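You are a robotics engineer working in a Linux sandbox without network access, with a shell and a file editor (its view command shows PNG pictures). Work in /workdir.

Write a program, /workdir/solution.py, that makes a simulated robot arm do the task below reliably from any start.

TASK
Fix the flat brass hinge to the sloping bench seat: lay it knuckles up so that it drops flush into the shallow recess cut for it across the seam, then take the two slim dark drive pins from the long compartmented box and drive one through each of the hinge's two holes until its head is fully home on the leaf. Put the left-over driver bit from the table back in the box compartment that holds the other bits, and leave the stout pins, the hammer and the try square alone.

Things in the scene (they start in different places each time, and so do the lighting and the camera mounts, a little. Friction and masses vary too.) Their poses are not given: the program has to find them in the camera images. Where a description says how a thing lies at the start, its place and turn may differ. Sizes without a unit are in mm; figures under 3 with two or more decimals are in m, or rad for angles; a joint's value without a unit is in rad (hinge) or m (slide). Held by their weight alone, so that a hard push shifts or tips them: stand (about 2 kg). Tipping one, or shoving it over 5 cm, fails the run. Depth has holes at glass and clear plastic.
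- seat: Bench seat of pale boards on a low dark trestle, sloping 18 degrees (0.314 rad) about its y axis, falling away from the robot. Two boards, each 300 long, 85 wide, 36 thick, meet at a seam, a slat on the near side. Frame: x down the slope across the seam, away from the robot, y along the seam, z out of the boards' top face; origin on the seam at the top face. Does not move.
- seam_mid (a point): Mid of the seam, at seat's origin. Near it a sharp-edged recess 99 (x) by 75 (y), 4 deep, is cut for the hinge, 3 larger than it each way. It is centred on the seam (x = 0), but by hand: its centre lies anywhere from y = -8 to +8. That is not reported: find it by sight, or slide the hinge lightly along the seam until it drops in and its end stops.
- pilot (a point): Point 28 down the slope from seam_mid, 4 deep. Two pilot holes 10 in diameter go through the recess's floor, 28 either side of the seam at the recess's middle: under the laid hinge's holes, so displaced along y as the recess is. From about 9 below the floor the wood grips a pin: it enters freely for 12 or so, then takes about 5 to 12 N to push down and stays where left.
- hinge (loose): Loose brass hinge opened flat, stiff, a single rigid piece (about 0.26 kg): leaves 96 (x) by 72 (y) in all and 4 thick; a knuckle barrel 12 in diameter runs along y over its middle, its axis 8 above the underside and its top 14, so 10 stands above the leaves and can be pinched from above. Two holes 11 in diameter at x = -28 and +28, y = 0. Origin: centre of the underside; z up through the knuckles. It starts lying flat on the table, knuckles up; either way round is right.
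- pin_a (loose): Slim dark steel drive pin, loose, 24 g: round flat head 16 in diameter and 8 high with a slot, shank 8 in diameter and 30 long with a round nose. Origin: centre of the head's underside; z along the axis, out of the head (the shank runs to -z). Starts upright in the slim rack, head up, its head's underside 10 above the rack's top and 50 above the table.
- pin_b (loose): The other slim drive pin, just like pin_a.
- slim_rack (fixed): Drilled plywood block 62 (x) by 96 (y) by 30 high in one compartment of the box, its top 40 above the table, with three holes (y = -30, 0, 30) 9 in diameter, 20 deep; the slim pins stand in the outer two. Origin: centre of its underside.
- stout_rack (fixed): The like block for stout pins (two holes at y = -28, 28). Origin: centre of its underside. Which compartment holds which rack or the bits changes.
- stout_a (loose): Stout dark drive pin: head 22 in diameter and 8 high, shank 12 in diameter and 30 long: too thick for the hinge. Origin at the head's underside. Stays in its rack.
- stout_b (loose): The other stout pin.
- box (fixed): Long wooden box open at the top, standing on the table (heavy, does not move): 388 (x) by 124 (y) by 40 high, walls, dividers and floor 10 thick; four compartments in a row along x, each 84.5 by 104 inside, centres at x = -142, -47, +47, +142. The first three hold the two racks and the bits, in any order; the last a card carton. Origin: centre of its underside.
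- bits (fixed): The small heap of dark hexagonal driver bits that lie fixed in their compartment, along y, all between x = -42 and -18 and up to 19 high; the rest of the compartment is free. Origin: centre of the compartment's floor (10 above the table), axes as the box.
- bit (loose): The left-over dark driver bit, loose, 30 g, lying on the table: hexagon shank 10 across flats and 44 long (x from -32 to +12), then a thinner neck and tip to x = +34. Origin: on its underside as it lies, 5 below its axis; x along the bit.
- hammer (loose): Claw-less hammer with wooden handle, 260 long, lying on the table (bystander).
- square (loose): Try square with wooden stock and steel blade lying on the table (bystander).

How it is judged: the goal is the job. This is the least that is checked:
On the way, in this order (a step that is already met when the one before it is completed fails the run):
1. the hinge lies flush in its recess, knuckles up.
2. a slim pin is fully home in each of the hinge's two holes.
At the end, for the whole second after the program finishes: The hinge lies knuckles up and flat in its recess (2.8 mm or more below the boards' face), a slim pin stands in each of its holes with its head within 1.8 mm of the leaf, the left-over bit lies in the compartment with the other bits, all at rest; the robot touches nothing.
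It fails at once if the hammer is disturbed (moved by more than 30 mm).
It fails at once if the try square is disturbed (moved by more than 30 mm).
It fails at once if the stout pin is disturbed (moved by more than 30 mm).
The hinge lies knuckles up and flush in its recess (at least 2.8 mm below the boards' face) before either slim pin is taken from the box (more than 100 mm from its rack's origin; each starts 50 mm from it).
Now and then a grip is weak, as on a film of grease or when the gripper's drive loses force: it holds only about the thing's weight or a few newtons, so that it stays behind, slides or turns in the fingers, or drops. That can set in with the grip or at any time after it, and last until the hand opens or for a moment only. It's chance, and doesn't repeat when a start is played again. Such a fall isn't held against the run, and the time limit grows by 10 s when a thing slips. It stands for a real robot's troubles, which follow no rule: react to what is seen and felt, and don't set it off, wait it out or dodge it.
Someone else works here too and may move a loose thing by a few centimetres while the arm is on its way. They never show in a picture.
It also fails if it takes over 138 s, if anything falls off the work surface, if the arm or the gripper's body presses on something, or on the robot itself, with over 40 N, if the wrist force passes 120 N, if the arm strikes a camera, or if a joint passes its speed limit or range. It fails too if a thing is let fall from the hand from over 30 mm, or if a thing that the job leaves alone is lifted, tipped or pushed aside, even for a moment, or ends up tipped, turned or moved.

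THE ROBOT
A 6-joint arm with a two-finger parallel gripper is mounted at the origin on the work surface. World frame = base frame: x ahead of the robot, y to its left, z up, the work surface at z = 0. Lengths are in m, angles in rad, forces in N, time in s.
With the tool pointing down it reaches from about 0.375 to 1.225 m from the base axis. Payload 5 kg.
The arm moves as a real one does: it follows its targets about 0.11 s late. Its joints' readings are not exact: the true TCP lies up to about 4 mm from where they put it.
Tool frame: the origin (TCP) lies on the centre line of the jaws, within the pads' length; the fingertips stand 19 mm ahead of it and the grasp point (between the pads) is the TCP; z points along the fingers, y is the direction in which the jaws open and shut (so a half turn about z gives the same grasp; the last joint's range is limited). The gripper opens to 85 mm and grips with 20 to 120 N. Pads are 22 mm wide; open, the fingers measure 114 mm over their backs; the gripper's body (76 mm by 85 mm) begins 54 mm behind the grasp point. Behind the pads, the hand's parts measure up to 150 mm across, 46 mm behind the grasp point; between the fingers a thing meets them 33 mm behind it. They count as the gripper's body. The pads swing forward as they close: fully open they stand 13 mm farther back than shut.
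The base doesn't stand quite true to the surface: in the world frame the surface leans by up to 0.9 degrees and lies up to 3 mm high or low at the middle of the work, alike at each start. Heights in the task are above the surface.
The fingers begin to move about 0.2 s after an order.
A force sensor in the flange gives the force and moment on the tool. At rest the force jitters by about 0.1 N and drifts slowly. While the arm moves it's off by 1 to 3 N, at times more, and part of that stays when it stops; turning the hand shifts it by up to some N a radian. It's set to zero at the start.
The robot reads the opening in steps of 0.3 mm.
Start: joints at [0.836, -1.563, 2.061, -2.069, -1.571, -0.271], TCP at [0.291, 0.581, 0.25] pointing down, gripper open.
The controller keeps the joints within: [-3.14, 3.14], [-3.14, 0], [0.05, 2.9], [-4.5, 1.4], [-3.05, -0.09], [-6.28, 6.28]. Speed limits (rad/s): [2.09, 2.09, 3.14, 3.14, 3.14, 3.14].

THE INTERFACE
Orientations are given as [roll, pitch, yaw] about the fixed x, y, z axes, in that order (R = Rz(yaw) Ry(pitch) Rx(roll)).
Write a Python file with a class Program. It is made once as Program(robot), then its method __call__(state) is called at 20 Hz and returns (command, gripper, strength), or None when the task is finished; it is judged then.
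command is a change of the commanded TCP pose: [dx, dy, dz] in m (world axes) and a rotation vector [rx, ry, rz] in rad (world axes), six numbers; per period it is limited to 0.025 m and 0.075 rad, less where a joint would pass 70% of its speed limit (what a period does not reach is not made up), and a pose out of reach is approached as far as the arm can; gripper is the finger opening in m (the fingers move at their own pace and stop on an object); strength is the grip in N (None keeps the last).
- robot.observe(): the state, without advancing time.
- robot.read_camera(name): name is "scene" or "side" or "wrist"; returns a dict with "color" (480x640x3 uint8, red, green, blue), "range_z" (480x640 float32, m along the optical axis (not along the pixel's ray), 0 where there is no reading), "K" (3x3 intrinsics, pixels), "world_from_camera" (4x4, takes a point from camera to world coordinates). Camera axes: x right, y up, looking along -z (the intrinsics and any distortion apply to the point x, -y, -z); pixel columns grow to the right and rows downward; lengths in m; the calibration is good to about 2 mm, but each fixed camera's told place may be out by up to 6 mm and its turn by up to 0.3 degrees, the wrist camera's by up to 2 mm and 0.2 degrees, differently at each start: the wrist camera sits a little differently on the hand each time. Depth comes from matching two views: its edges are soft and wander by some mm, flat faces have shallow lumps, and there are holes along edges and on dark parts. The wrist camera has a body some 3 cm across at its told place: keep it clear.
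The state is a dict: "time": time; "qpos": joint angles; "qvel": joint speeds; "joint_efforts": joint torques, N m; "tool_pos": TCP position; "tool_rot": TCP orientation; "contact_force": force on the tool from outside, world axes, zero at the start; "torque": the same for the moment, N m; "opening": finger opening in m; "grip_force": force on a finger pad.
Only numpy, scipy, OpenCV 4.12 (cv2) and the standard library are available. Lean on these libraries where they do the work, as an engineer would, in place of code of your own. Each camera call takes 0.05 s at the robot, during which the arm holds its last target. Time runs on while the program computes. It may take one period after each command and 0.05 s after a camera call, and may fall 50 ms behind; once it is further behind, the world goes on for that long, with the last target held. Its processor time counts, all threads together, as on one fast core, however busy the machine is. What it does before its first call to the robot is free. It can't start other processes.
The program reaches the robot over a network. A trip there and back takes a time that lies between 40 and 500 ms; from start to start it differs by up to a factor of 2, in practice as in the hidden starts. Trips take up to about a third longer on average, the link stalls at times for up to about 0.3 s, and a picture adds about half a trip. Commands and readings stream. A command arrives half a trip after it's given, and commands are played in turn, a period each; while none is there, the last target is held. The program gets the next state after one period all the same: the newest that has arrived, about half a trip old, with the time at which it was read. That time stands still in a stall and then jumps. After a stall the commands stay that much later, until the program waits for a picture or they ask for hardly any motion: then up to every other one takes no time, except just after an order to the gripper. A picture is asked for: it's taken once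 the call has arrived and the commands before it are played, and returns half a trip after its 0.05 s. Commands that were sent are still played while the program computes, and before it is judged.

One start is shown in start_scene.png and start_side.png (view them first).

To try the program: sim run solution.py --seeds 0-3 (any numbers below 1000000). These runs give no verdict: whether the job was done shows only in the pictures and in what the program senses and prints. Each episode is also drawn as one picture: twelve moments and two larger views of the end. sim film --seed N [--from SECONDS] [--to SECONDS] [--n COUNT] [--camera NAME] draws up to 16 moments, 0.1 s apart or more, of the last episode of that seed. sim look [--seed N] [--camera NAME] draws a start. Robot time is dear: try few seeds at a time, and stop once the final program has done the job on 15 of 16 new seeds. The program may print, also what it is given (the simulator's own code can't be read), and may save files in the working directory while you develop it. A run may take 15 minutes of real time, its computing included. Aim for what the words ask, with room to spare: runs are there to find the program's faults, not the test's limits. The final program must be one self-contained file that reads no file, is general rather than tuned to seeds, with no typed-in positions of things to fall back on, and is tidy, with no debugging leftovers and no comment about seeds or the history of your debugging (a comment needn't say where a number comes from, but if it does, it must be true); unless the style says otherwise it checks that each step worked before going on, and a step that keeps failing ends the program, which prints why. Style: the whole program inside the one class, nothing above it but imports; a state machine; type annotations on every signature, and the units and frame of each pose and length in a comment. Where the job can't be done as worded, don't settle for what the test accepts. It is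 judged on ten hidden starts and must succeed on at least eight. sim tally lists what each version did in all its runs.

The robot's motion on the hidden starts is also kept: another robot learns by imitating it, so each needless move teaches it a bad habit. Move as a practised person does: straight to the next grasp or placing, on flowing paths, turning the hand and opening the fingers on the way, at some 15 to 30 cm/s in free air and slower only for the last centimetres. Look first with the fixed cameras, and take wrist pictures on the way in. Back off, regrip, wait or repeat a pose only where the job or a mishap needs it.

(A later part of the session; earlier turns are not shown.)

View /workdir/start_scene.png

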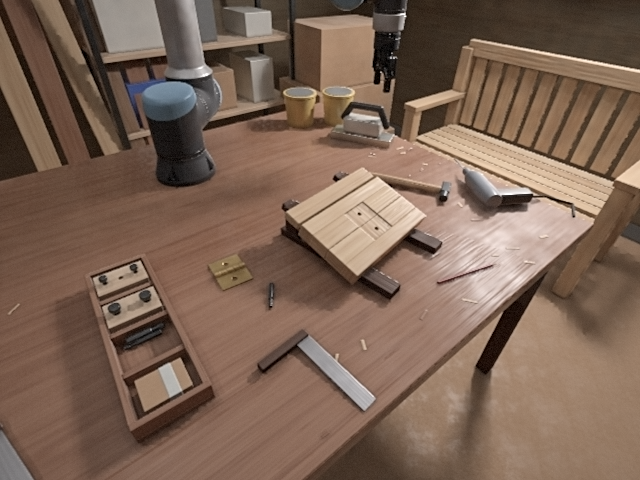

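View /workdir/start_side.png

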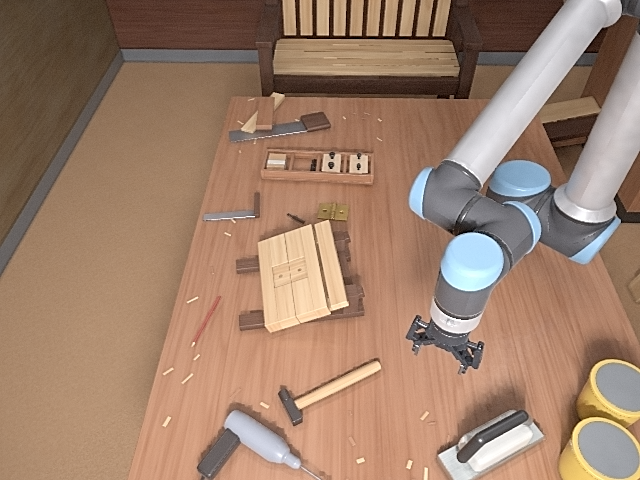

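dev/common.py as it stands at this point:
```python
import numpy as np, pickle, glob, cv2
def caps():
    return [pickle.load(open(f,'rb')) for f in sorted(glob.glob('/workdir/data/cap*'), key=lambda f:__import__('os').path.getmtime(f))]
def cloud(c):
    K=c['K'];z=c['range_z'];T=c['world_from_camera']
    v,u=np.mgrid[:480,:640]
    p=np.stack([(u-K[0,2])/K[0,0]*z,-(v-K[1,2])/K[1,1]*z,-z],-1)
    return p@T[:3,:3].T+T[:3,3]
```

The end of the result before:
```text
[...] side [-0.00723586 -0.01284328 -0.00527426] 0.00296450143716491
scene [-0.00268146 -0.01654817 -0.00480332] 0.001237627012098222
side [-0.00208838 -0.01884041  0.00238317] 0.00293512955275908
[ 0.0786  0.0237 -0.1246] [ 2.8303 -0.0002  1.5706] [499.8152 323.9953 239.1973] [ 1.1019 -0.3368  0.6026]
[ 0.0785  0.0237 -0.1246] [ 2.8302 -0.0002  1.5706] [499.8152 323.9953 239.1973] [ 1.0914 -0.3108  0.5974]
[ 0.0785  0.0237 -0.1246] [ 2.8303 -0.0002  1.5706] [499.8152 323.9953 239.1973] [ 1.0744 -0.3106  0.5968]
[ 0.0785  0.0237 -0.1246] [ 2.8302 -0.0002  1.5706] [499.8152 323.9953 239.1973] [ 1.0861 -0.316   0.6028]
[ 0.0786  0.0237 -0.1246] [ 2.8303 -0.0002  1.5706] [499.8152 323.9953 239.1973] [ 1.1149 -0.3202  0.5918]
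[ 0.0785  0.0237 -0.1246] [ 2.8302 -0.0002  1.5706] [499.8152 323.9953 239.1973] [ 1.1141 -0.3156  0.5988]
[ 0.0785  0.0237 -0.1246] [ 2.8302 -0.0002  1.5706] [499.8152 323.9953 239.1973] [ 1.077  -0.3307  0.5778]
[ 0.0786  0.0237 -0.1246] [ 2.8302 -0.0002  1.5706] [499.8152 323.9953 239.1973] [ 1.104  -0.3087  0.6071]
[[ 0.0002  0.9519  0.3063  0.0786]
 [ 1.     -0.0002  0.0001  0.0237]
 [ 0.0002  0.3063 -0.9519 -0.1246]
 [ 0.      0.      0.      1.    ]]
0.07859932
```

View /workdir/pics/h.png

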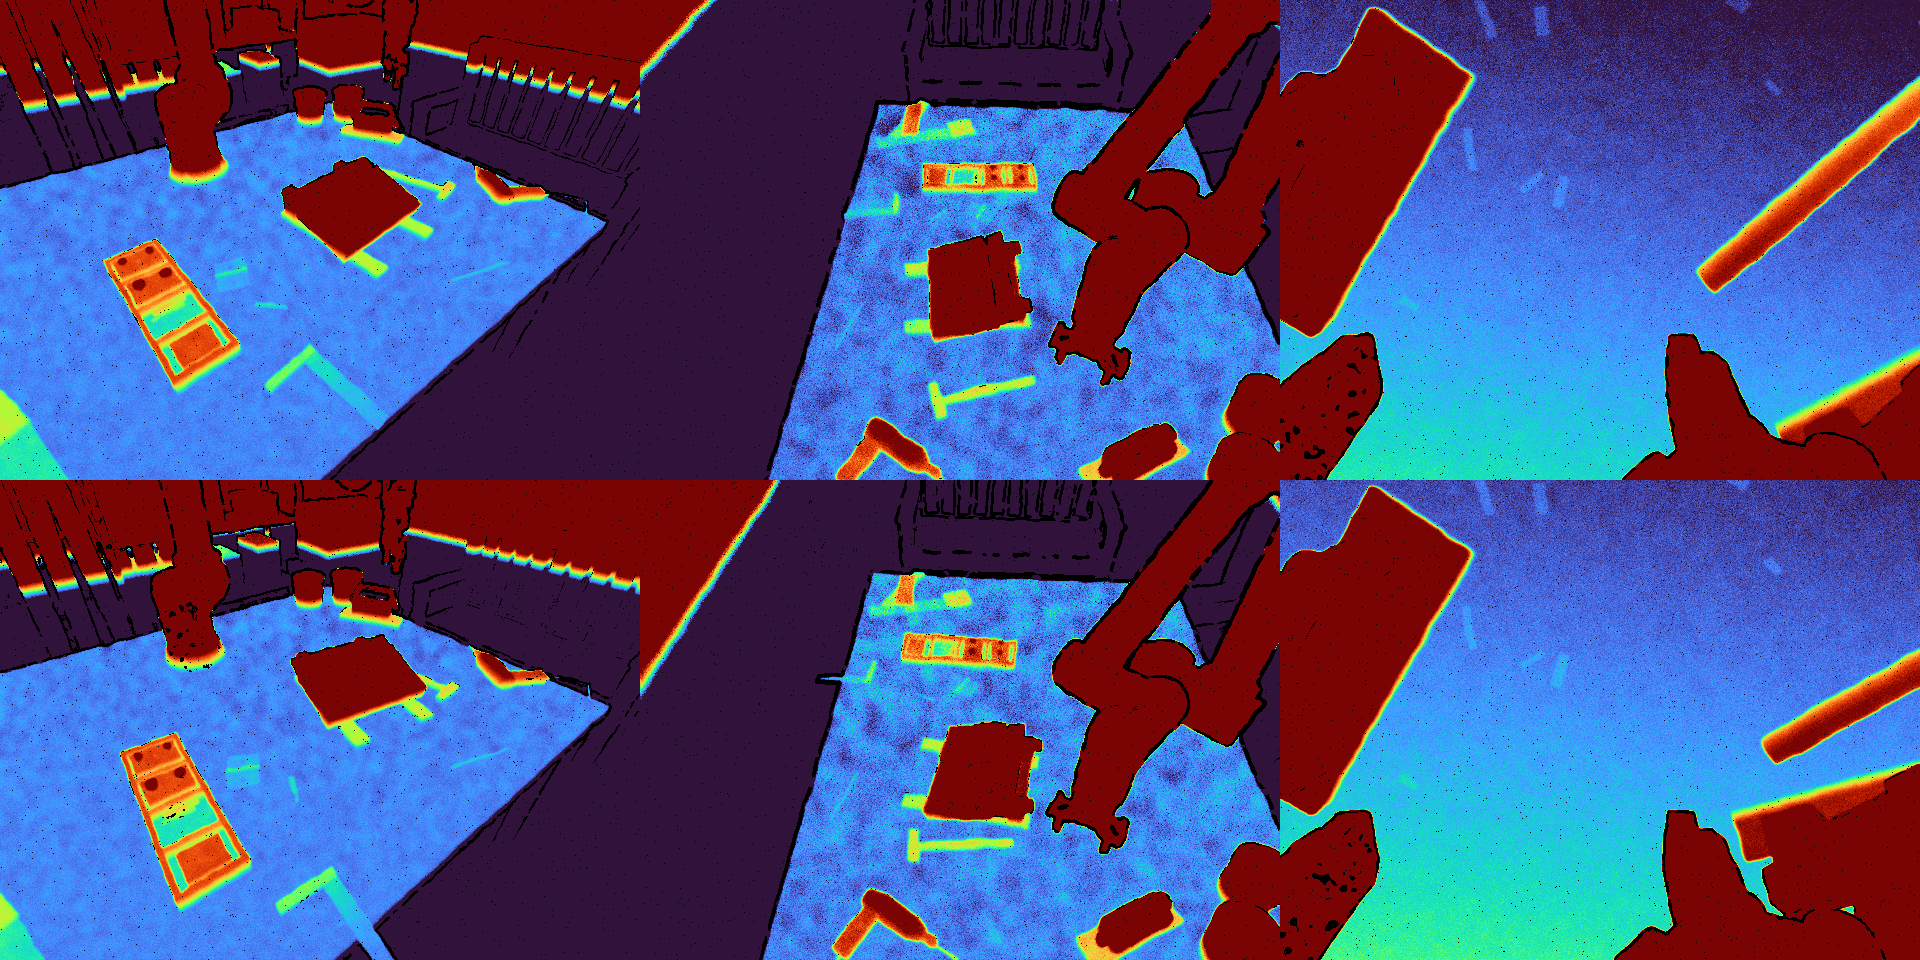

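```bash
cd /workdir/dev; cat > v3.py <<'E'
from common import *
np.set_printoptions(precision=4,suppress=True)
C=caps()
ims=[]
for c in C:
  out=[]
  for cam in ('scene','side','wrist'):
    P=cloud(c[cam]);ok=c[cam]['range_z']>0
    p=P[ok]
    m=(p[:,0]>.1)&(p[:,0]<1)&(abs(p[:,1])<.85)&(abs(p[:,2])<.02)
    q=p[m]
    for i in range(6):
        A=np.c_[q[:,:2]-[.35,.6],np.ones(len(q))];k=np.linalg.lstsq(A,q[:,2],rcond=None)[0];r=q[:,2]-A@k;q=q[abs(r)<2.5*r.std()]
    out.append(np.r_[k,r.std()])
  print(*out)
  h=P[...,2]-((P[...,0]-.35)*k[0]+(P[...,1]-.6)*k[1]+k[2])
  h=cv2.medianBlur(h.astype('f4'),5)
  im=cv2.applyColorMap(np.clip((h+.002)/.004*255,0,255).astype('u1'),cv2.COLORMAP_TURBO);im[~ok]=0
  ims.append(im)
cv2.imwrite('../pics/h.png',np.vstack([np.hstack(ims[:3]),np.hstack(ims[3:6])]))
cv2.imwrite('../pics/f.png',np.vstack([np.hstack([cv2.resize(c['wrist']['color'][300:,:,::-1],None,fx=1.5,fy=1.5) for c in C[i:i+2]]) for i in (0,2,4,6)]))
E
python3 v3.py
```

View /workdir/pics/h.png

View /workdir/pics/f.png

```text
[-0.0056 -0.0114 -0.0008  0.0012] [-0.0084 -0.0135 -0.0117  0.003 ] [-0.0143 -0.0177 -0.008   0.0007]
[-0.0024 -0.0169 -0.0144  0.0012] [-0.0024 -0.0193 -0.0084  0.0029] [-0.0133 -0.0185 -0.0063  0.0007]
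[-0.0053 -0.0116 -0.0066  0.0012] [ 0.0006 -0.014  -0.011   0.003 ] [-0.01   -0.019  -0.008   0.0007]
[-0.0021 -0.0135 -0.011   0.0012] [-0.006  -0.0156 -0.0085  0.003 ] [-0.0126 -0.0187 -0.0078  0.0007]
[-0.0074 -0.0162 -0.0069  0.0012] [-0.006  -0.0142 -0.0122  0.0029] [-0.0126 -0.0189 -0.0088  0.0007]
[-0.0052 -0.0179 -0.0114  0.0013] [-0.0014 -0.013  -0.0111  0.003 ] [-0.0112 -0.0183 -0.0098  0.0007]
[-0.0065 -0.0143 -0.0072  0.0012] [-0.0033 -0.0153 -0.0112  0.0029] [-0.0119 -0.0205 -0.0072  0.0007]
[-0.002  -0.014  -0.0078  0.0013] [ 0.0002 -0.0171 -0.0077  0.0029] [-0.013  -0.0187 -0.0065  0.0007]
```

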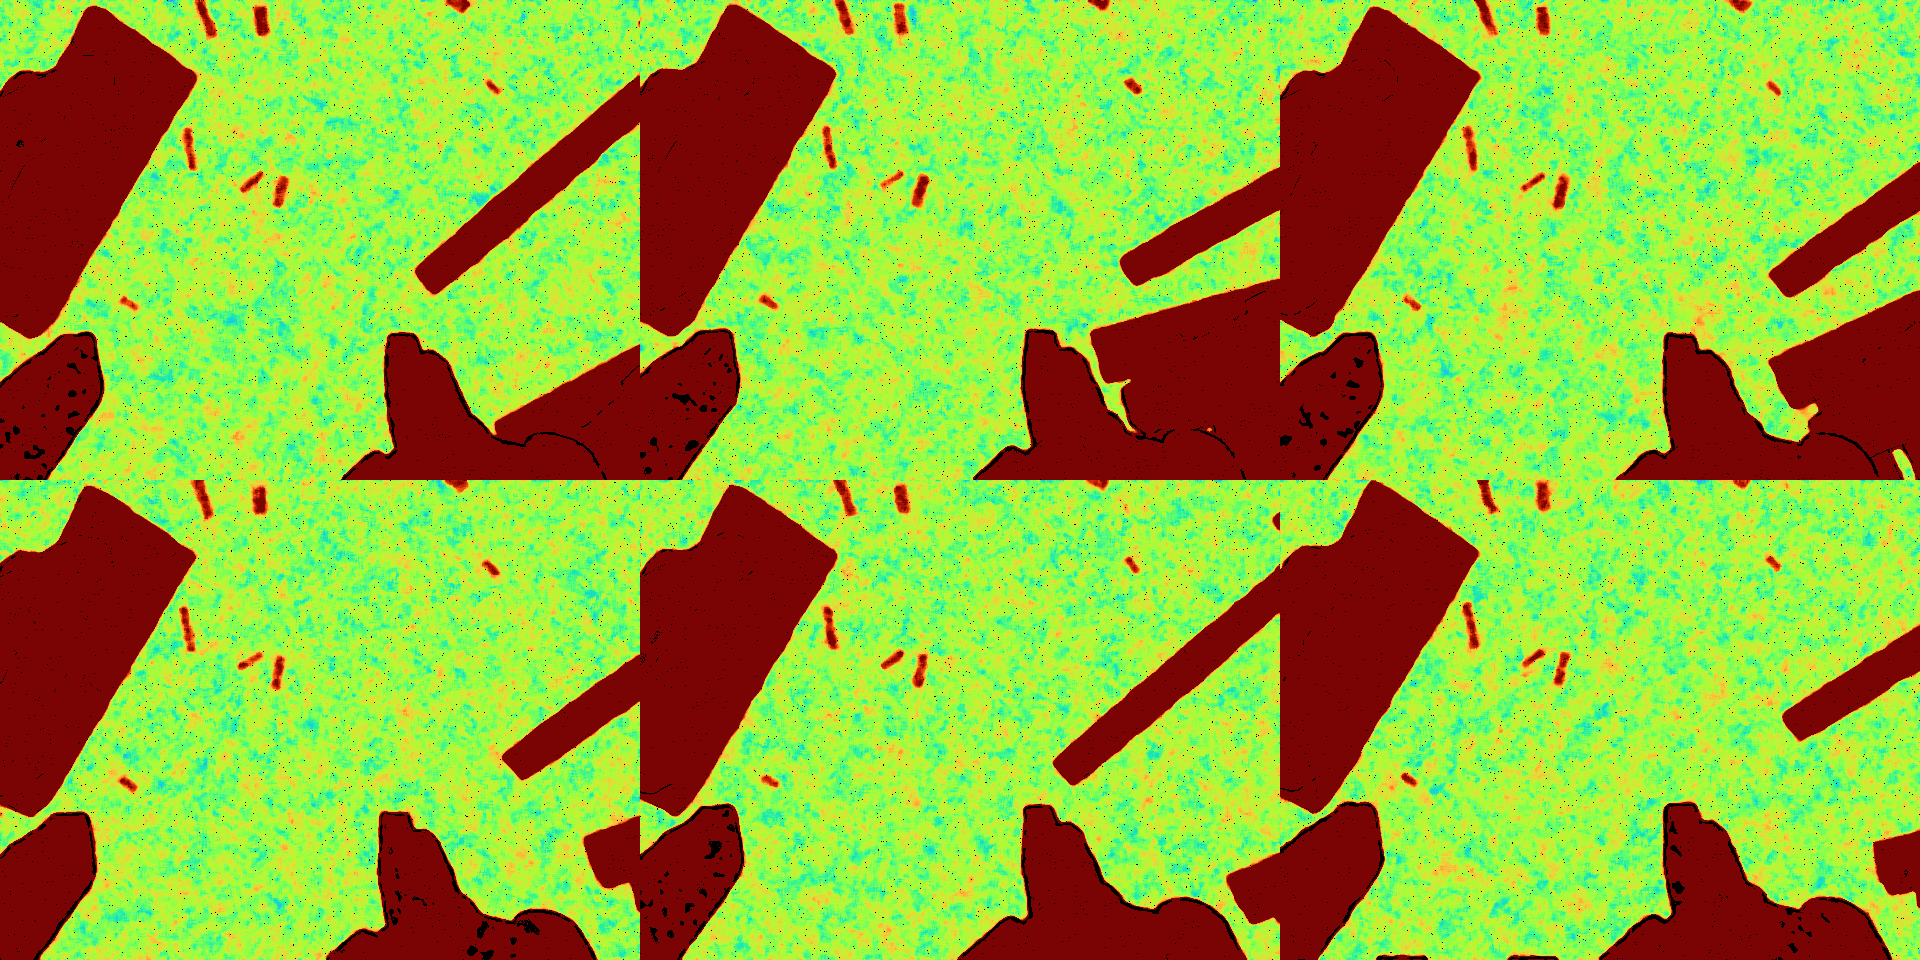

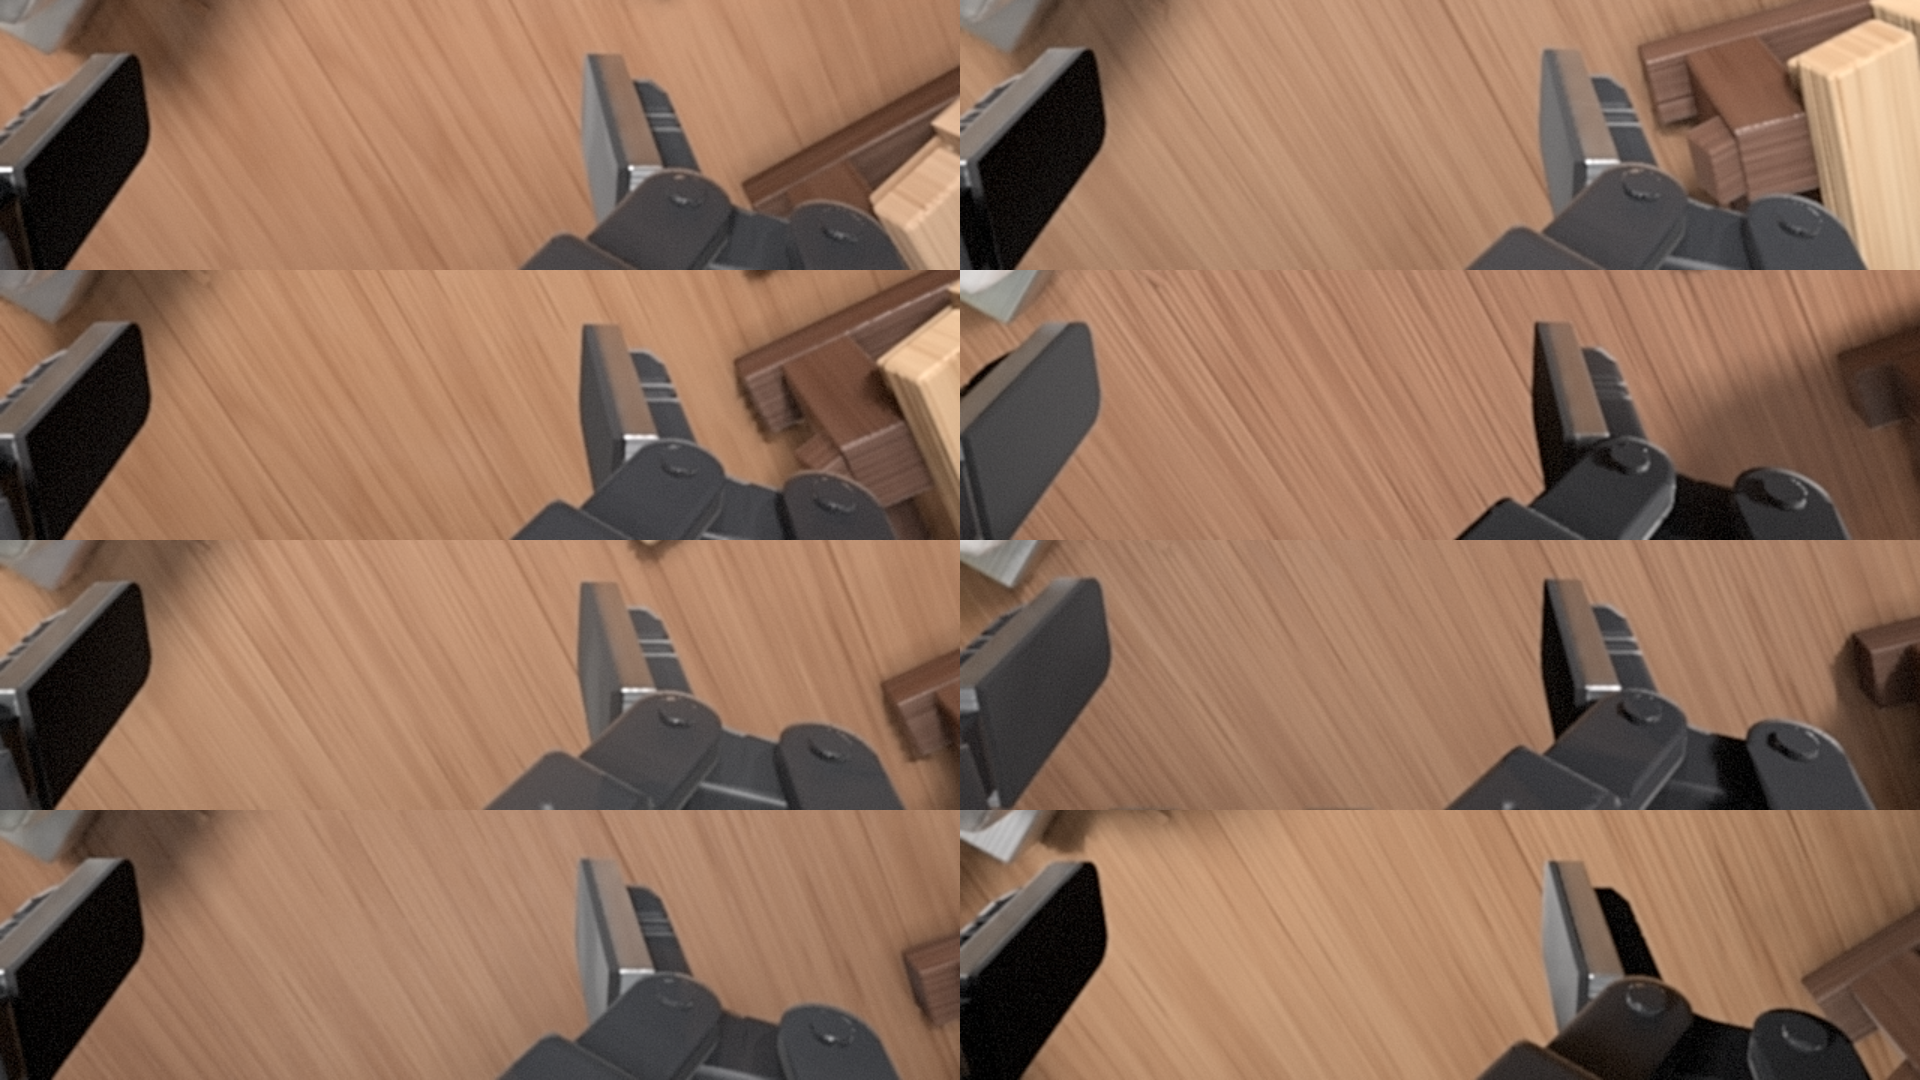

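```bash
cd /workdir/dev; cat > v4.py <<'E'
from common import *
from scipy.spatial.transform import Rotation as Ro
np.set_printoptions(precision=2,suppress=True)
C=caps()
ims=[]
for c in C[:4]:
    ims.append(cv2.resize(c['scene']['color'][130:450,70:470,::-1],None,fx=2.4,fy=2.4,interpolation=cv2.INTER_CUBIC))
cv2.imwrite('../pics/h.png',np.vstack([np.hstack(ims[:2]),np.hstack(ims[2:])]))
rows=[]
for c in C[:3]:
  s=c['state'];R=Ro.from_euler('xyz',s['tool_rot']).as_matrix()
  P=(cloud(c['wrist'])-s['tool_pos'])@R*1000;z=c['wrist']['range_z'];ok=(z>0)&(z<.2)
  row=[]
  for a,lo,hi in((0,0,20),(2,-30,10)):
    im=cv2.applyColorMap(np.clip((P[...,a]-lo)/(hi-lo)*255,0,255).astype('u1'),cv2.COLORMAP_TURBO);im[~ok]=0;row.append(im[300:])
  im=cv2.applyColorMap(np.clip((abs(P[...,1])-35)/20*255,0,255).astype('u1'),cv2.COLORMAP_TURBO);im[~ok]=0;row.append(im[300:])
  rows.append(np.hstack(row))
cv2.imwrite('../pics/f.png',np.vstack(rows))
for c in C:
  s=c['state'];R=Ro.from_euler('xyz',s['tool_rot']).as_matrix()
  P=(cloud(c['wrist'])-s['tool_pos'])@R*1000;z=c['wrist']['range_z'];ok=(z>0)&(z<.2)
  p=P[ok]
  L=p[(p[:,1]<0)&(abs(p[:,0])<6)&(p[:,2]>-22)&(p[:,2]<-2)&(abs(p[:,1])<47)];Rr=p[(p[:,1]>0)&(abs(p[:,0])<6)&(p[:,2]>-22)&(p[:,2]<-2)&(abs(p[:,1])<47)]
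  F=p[(p[:,1]>44.5)&(p[:,1]<48)&(p[:,2]>-22)&(p[:,2]<-2)&(p[:,0]>6)]
  print(len(L),np.median(L[:,1]),len(Rr),np.median(Rr[:,1]),len(F),np.median(F[:,0]),np.percentile(p[(p[:,1]>0)&(p[:,0]>5)&(p[:,2]>-10),2],95))
E
python3 v4.py
```

View /workdir/pics/h.png

View /workdir/pics/f.png

```text
1596 -43.06222307755233 486 42.47189813440471 568 10.018675047737993 -0.187855822536694
1594 -43.479869625260164 502 41.6452333719025 502 11.428802164517158 0.22437302791499597
1612 -43.36392308312778 464 41.73951334513879 537 9.57475554140187 0.23551249522438306
1808 -45.066344281516365 422 40.35578471011577 371 10.313435979867995 -0.089425918802164
1533 -43.434411599891405 456 41.64258637495948 512 11.616612430426635 2.5392158845304236
1752 -43.373188608643574 359 42.13409103863614 548 12.32712592960706 2.594490201553017
1677 -44.12710632478475 454 41.1412156699339 460 11.008288228851946 0.7718816125985154
1618 -43.038323557470505 473 42.21463351195866 526 11.255671393142116 0.48899578930104415
```

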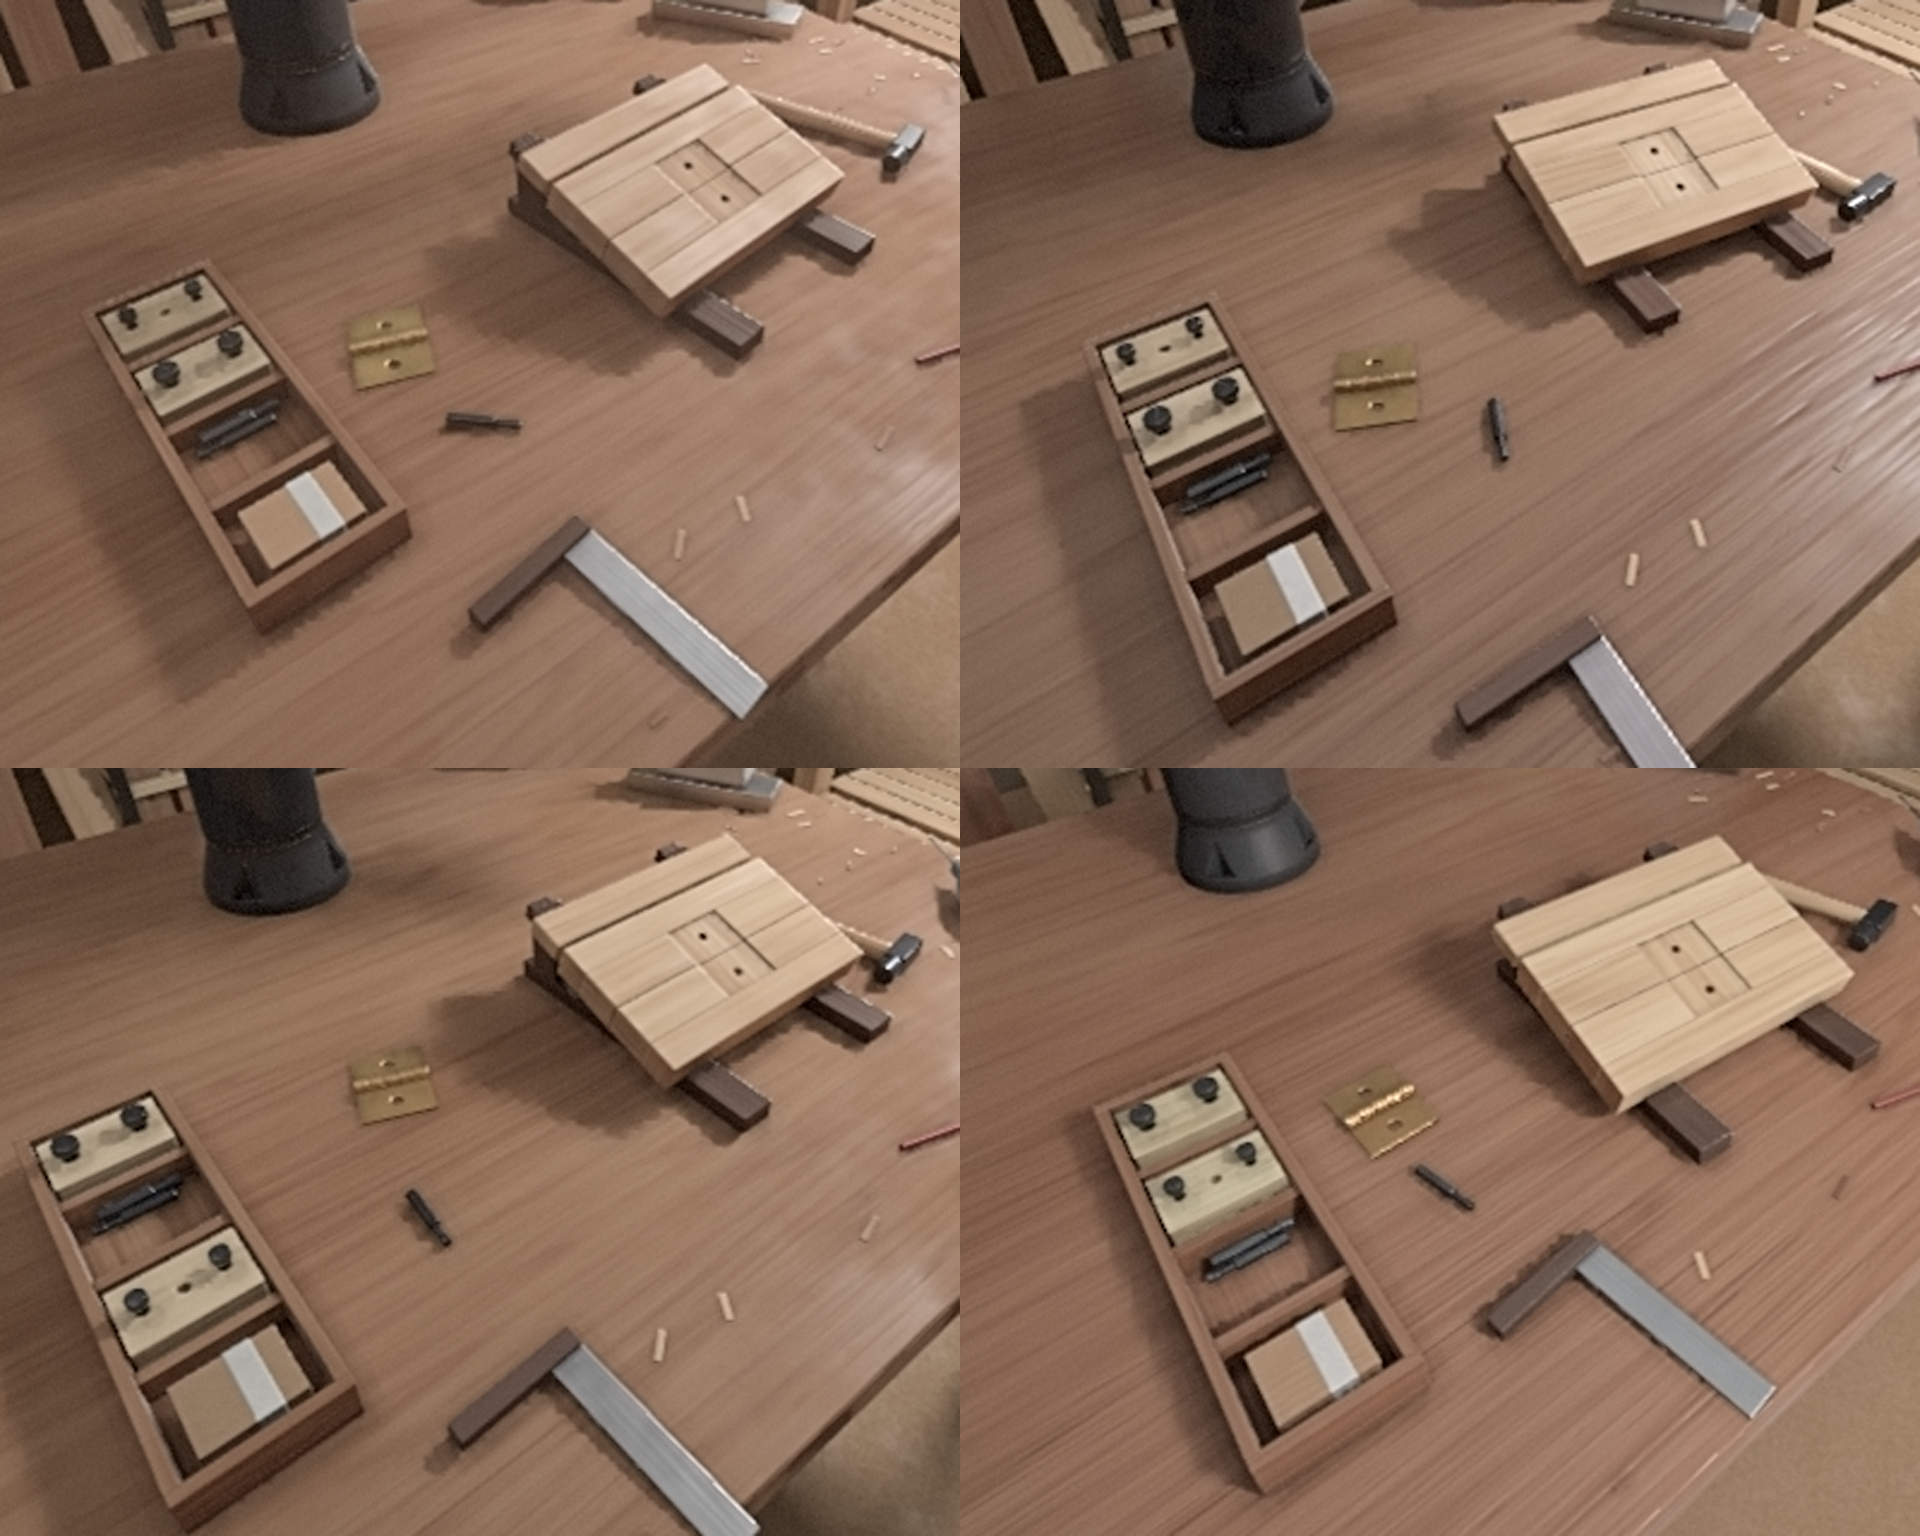

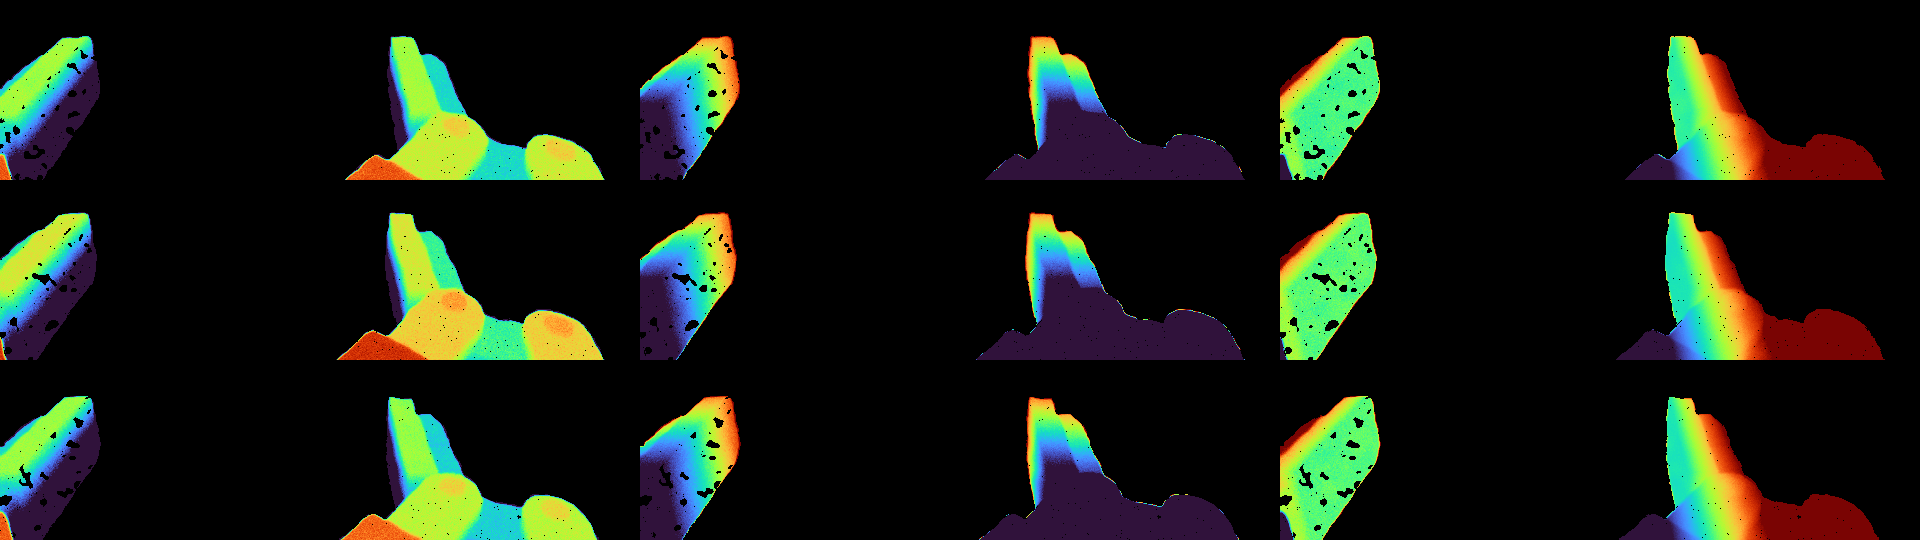

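```bash
cd /workdir/dev; cat > base.py <<'E'
from typing import Any, Callable, Generator, Optional

import cv2
import numpy as np
from scipy import ndimage, optimize
from scipy.spatial.transform import Rotation


class Program:
    PERIOD=0.05; FREE_SPEED=0.28; ACCEL=0.7; TURN_RATE=1.1
    def __init__(self, robot):
        cv2.setNumThreads(1)
        self.robot=robot; self.mount=np.zeros(3); self.opening=0.085; self.strength=40.
        self.rng=np.random.default_rng(0)
    @staticmethod
    def _pose(x=0.,y=0.,z=0.,yaw=0.):
        pose=np.eye(4); pose[:3,:3]=Rotation.from_euler('z',yaw).as_matrix(); pose[:3,3]=x,y,z
        return pose
    @staticmethod
    def _frame(origin,normal,along):
        z=normal/np.linalg.norm(normal); x=along-z*(along@z); x=x/np.linalg.norm(x)
        pose=np.eye(4); pose[:3]=np.column_stack([x,np.cross(z,x),z,origin]); return pose
    @staticmethod
    def _local(frame,points): return (points-frame[:3,3])@frame[:3,:3]
    @staticmethod
    def _world(frame,points): return np.asarray(points)@frame[:3,:3].T+frame[:3,3]
    def _tool(self):
        pose=np.eye(4); pose[:3,:3]=Rotation.from_euler('xyz',self.state['tool_rot']).as_matrix(); pose[:3,3]=self.state['tool_pos']; return pose
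    def _develop(self,pic):
        K,z,T=pic['K'],pic['range_z'],pic['world_from_camera']
        z=np.where(z>0,z,np.nan).astype(np.float32)
        u=((np.arange(640)-K[0,2])/K[0,0]).astype(np.float32); v=((np.arange(480)-K[1,2])/K[1,1]).astype(np.float32)
        pic['points']=np.dstack([u*z,-v[:,None]*z,-z])@T[:3,:3].T.astype(np.float32)+T[:3,3].astype(np.float32)
        return pic
    def _fit_plane(self,points,tolerance):
        """RANSAC + refit"""
        points=points[::max(1,len(points)//4000)].astype(float)
        a,b,c=points[self.rng.integers(len(points),size=(3,60))]
        n=np.cross(b-a,c-a); n/=np.linalg.norm(n,axis=1,keepdims=True)+1e-12
        near=np.abs(points@n.T-(a*n).sum(1))<tolerance
        near[:,np.linalg.norm(n,axis=1)<.5]=False
        near=near[:,near.sum(0).argmax()]
        for _ in range(3):
            centre=points[near].mean(0); normal=np.linalg.eigh(np.cov(points[near].T))[1][:,0]
            near=np.abs((points-centre)@normal)<tolerance
        return centre,normal*np.sign(normal[2])
    def _rectify(self,pic,frame,half,step):
        n=int(round(half/step))*2+1
        C=np.linalg.inv(pic['world_from_camera'])@frame
        H=pic['K']@np.diag([1,-1,-1])@C[:3,[0,1,3]]@np.array([[step,0,-half],[0,step,-half],[0,0,1]])
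        color=cv2.warpPerspective(pic['color'],H,(n,n),flags=cv2.INTER_LINEAR|cv2.WARP_INVERSE_MAP)
        h=((pic['points']-frame[:3,3].astype('f4'))@frame[:3,2].astype('f4'))
        height=cv2.warpPerspective(h,H,(n,n),flags=cv2.INTER_NEAREST|cv2.WARP_INVERSE_MAP,borderValue=float('nan'))
        return color,height
    def _outlines(self,xy,cell):
        low=xy.min(0); ij=((xy-low)/cell).astype(int)
        grid=np.zeros(ij.max(0)+1,bool); grid[ij[:,0],ij[:,1]]=True
        labels,count=ndimage.label(grid,np.ones((3,3))); lab=labels[ij[:,0],ij[:,1]]
        for k in np.flatnonzero(np.bincount(lab)>=25):
            yield lab==k
    def _rect(self,xy):
        (x,y),(a,b),deg=cv2.minAreaRect(xy.astype(np.float32))
        yaw=np.radians(deg)+(0 if a>=b else np.pi/2)
        return self._pose(x,y,0,(yaw+np.pi/2)%np.pi-np.pi/2),max(a,b),min(a,b)
    def _survey(self,pic):
        P=pic['points'].reshape(-1,3); col=pic['color'].reshape(-1,3)
        r=np.hypot(P[:,0],P[:,1]); ok=(r>.25)&(r<1.1)&(P[:,0]>0)&(P[:,2]>-.03)&(P[:,2]<.22)
        P=P[ok]; col=col[ok]
        c,n=self._fit_plane(P[P[:,2]<.03],.003)
        self.table=self._frame(c,n,np.array([1.,0,0]))
        L=self._local(self.table,P)
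        self.seat=self.box=None
        hi=L[L[:,2]>.06]
        for m in self._outlines(hi[:,:2],.012):
            if m.sum()<1000: continue
            c,n=self._fit_plane(hi[m],.003)
            if abs(np.arccos(n[2])-.314)>.06: continue
            f=self._frame(c,n,n*[1,1,0]); q=self._local(f,hi[m]); q=q[abs(q[:,2])<.003]
            lo,up=np.percentile(q,[.5,99.5],axis=0)
            print('seat',up-lo,np.arccos(n[2]))
            if abs(up[1]-lo[1]-.3)<.03:
                self.seat=self.table@f@self._pose(up[0]-.085,(lo[1]+up[1])/2)
        rim=L[(L[:,2]>.032)&(L[:,2]<.046)]
        for m in self._outlines(rim[:,:2],.008):
            f,a,b=self._rect(rim[m,:2])
            if abs(a-.388)<.025 and abs(b-.124)<.025:
                print('box',a,b)
                self.box=self.table@f
        B=self._local(self.box,P)
        for x in(-.142,-.047,.047,.142):
            m=(abs(B[:,0]-x)<.035)&(abs(B[:,1])<.045)
            print(x,'med %.4f'%np.median(B[m,2]),'low %.2f'%np.mean(B[m,2]<.025),'high %.3f'%np.mean(B[m,2]>.05), end=' | ')
        print()
        self.slimx=min([(np.mean(B[(abs(B[:,0]-x)<.035)&(abs(B[:,1])<.045),2]>.05),x) for x in(-.142,-.047,.047) if np.mean(B[(abs(B[:,0]-x)<.035)&(abs(B[:,1])<.045),2]<.025)<.3])[1]
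        hsv=cv2.cvtColor(col[None],cv2.COLOR_RGB2HSV)[0].astype(float)
        flat=abs(L[:,2])<.002; t=np.median(hsv[flat],0)
        low=(L[:,2]>0)&(L[:,2]<.018)
        q=L[low&(hsv[:,0]>t[0]+5)&(hsv[:,0]<40)&(hsv[:,1]>90)]
        for m in self._outlines(q[:,:2],.006):
            f,a,b=self._rect(q[m,:2]); 
            if m.sum()>100: print(' brass',m.sum(),a,b,(self.table@f)[:3,3],np.median(hsv[low&(hsv[:,0]>t[0]+5)&(hsv[:,0]<40)&(hsv[:,1]>90)][m],0),t)
            if abs(a-.096)<.015 and abs(b-.072)<.015: self.hinge=self.table@f
        q=L[low&(L[:,2]>.002)&(hsv[:,2]<.62*t[2])&(hsv[:,1]<70)]
        for m in self._outlines(q[:,:2],.006):
            f,a,b=self._rect(q[m,:2]); print(' dark',m.sum(),a,b,(self.table@f)[:3,3])
            if abs(a-.066)<.015 and b<.02 and abs(self._local(self.box,(self.table@f)[:3,3])[1])>.07: self.bit=self.table@f
    def _emit(self,pose):
        d=np.r_[pose[:3,3]-self.goal[:3,3],Rotation.from_matrix(pose[:3,:3]@self.goal[:3,:3].T).as_rotvec()]
        self.goal=pose.copy()
        return d,self.opening,self.strength
    def _wait(self,t):
        for _ in range(int(round(t/self.PERIOD))): yield self._emit(self.goal)
    def _line(self,pose,v):
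        a=self.goal.copy(); rv=Rotation.from_matrix(pose[:3,:3]@a[:3,:3].T).as_rotvec()
        n=int(max(np.linalg.norm(pose[:3,3]-a[:3,3])/v,np.linalg.norm(rv)/.7,.3)/.05)
        for s in (1-np.cos(np.linspace(0,np.pi,n+1)[1:]))/2:
            p=np.eye(4);p[:3,3]=a[:3,3]+s*(pose[:3,3]-a[:3,3]);p[:3,:3]=Rotation.from_rotvec(rv*s).as_matrix()@a[:3,:3]
            yield self._emit(p)
E
cat > t1.py <<'E'
from common import *
from base import Program
np.set_printoptions(precision=3,suppress=True)
import time
for c in caps():
    p=Program(None);t=time.time();p._survey(p._develop(c['scene']));print(time.time()-t,p.slimx,p.seat[:3,3],p.seat[:3,0],p.box[:3,3],p.box[:3,0],p.hinge[:3,0],p.bit[:3,0]);print()
E
python3 t1.py
```

```text
seat [0.193 0.293 0.006] 0.2916947822381685
box 0.3982774019241333 0.12558169662952423
-0.142 med 0.0396 low 0.00 high 0.082 | -0.047 med 0.0402 low 0.00 high 0.154 | 0.047 med 0.0112 low 0.90 high 0.000 | 0.142 med 0.0396 low 0.13 high 0.000 | 
 brass 677 0.0917833000421524 0.06604395061731339 [ 0.505 -0.139  0.007] [ 17. 105. 147.] [ 11.  98. 140.]
 dark 36 0.06535742431879044 0.009218048304319382 [ 0.536 -0.293  0.008]
 dark 59 0.04245970398187637 0.005211170297116041 [ 0.63  -0.564  0.011]
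Traceback (most recent call last):
  File "/workdir/dev/t1.py", line 6, in <module>
    p=Program(None);t=time.time();p._survey(p._develop(c['scene']));print(time.time()-t,p.slimx,p.seat[:3,3],p.seat[:3,0],p.box[:3,3],p.box[:3,0],p.hinge[:3,0],p.bit[:3,0]);print()
                                                                                                                                                                ^^^^^
AttributeError: 'Program' object has no attribute 'bit'
```

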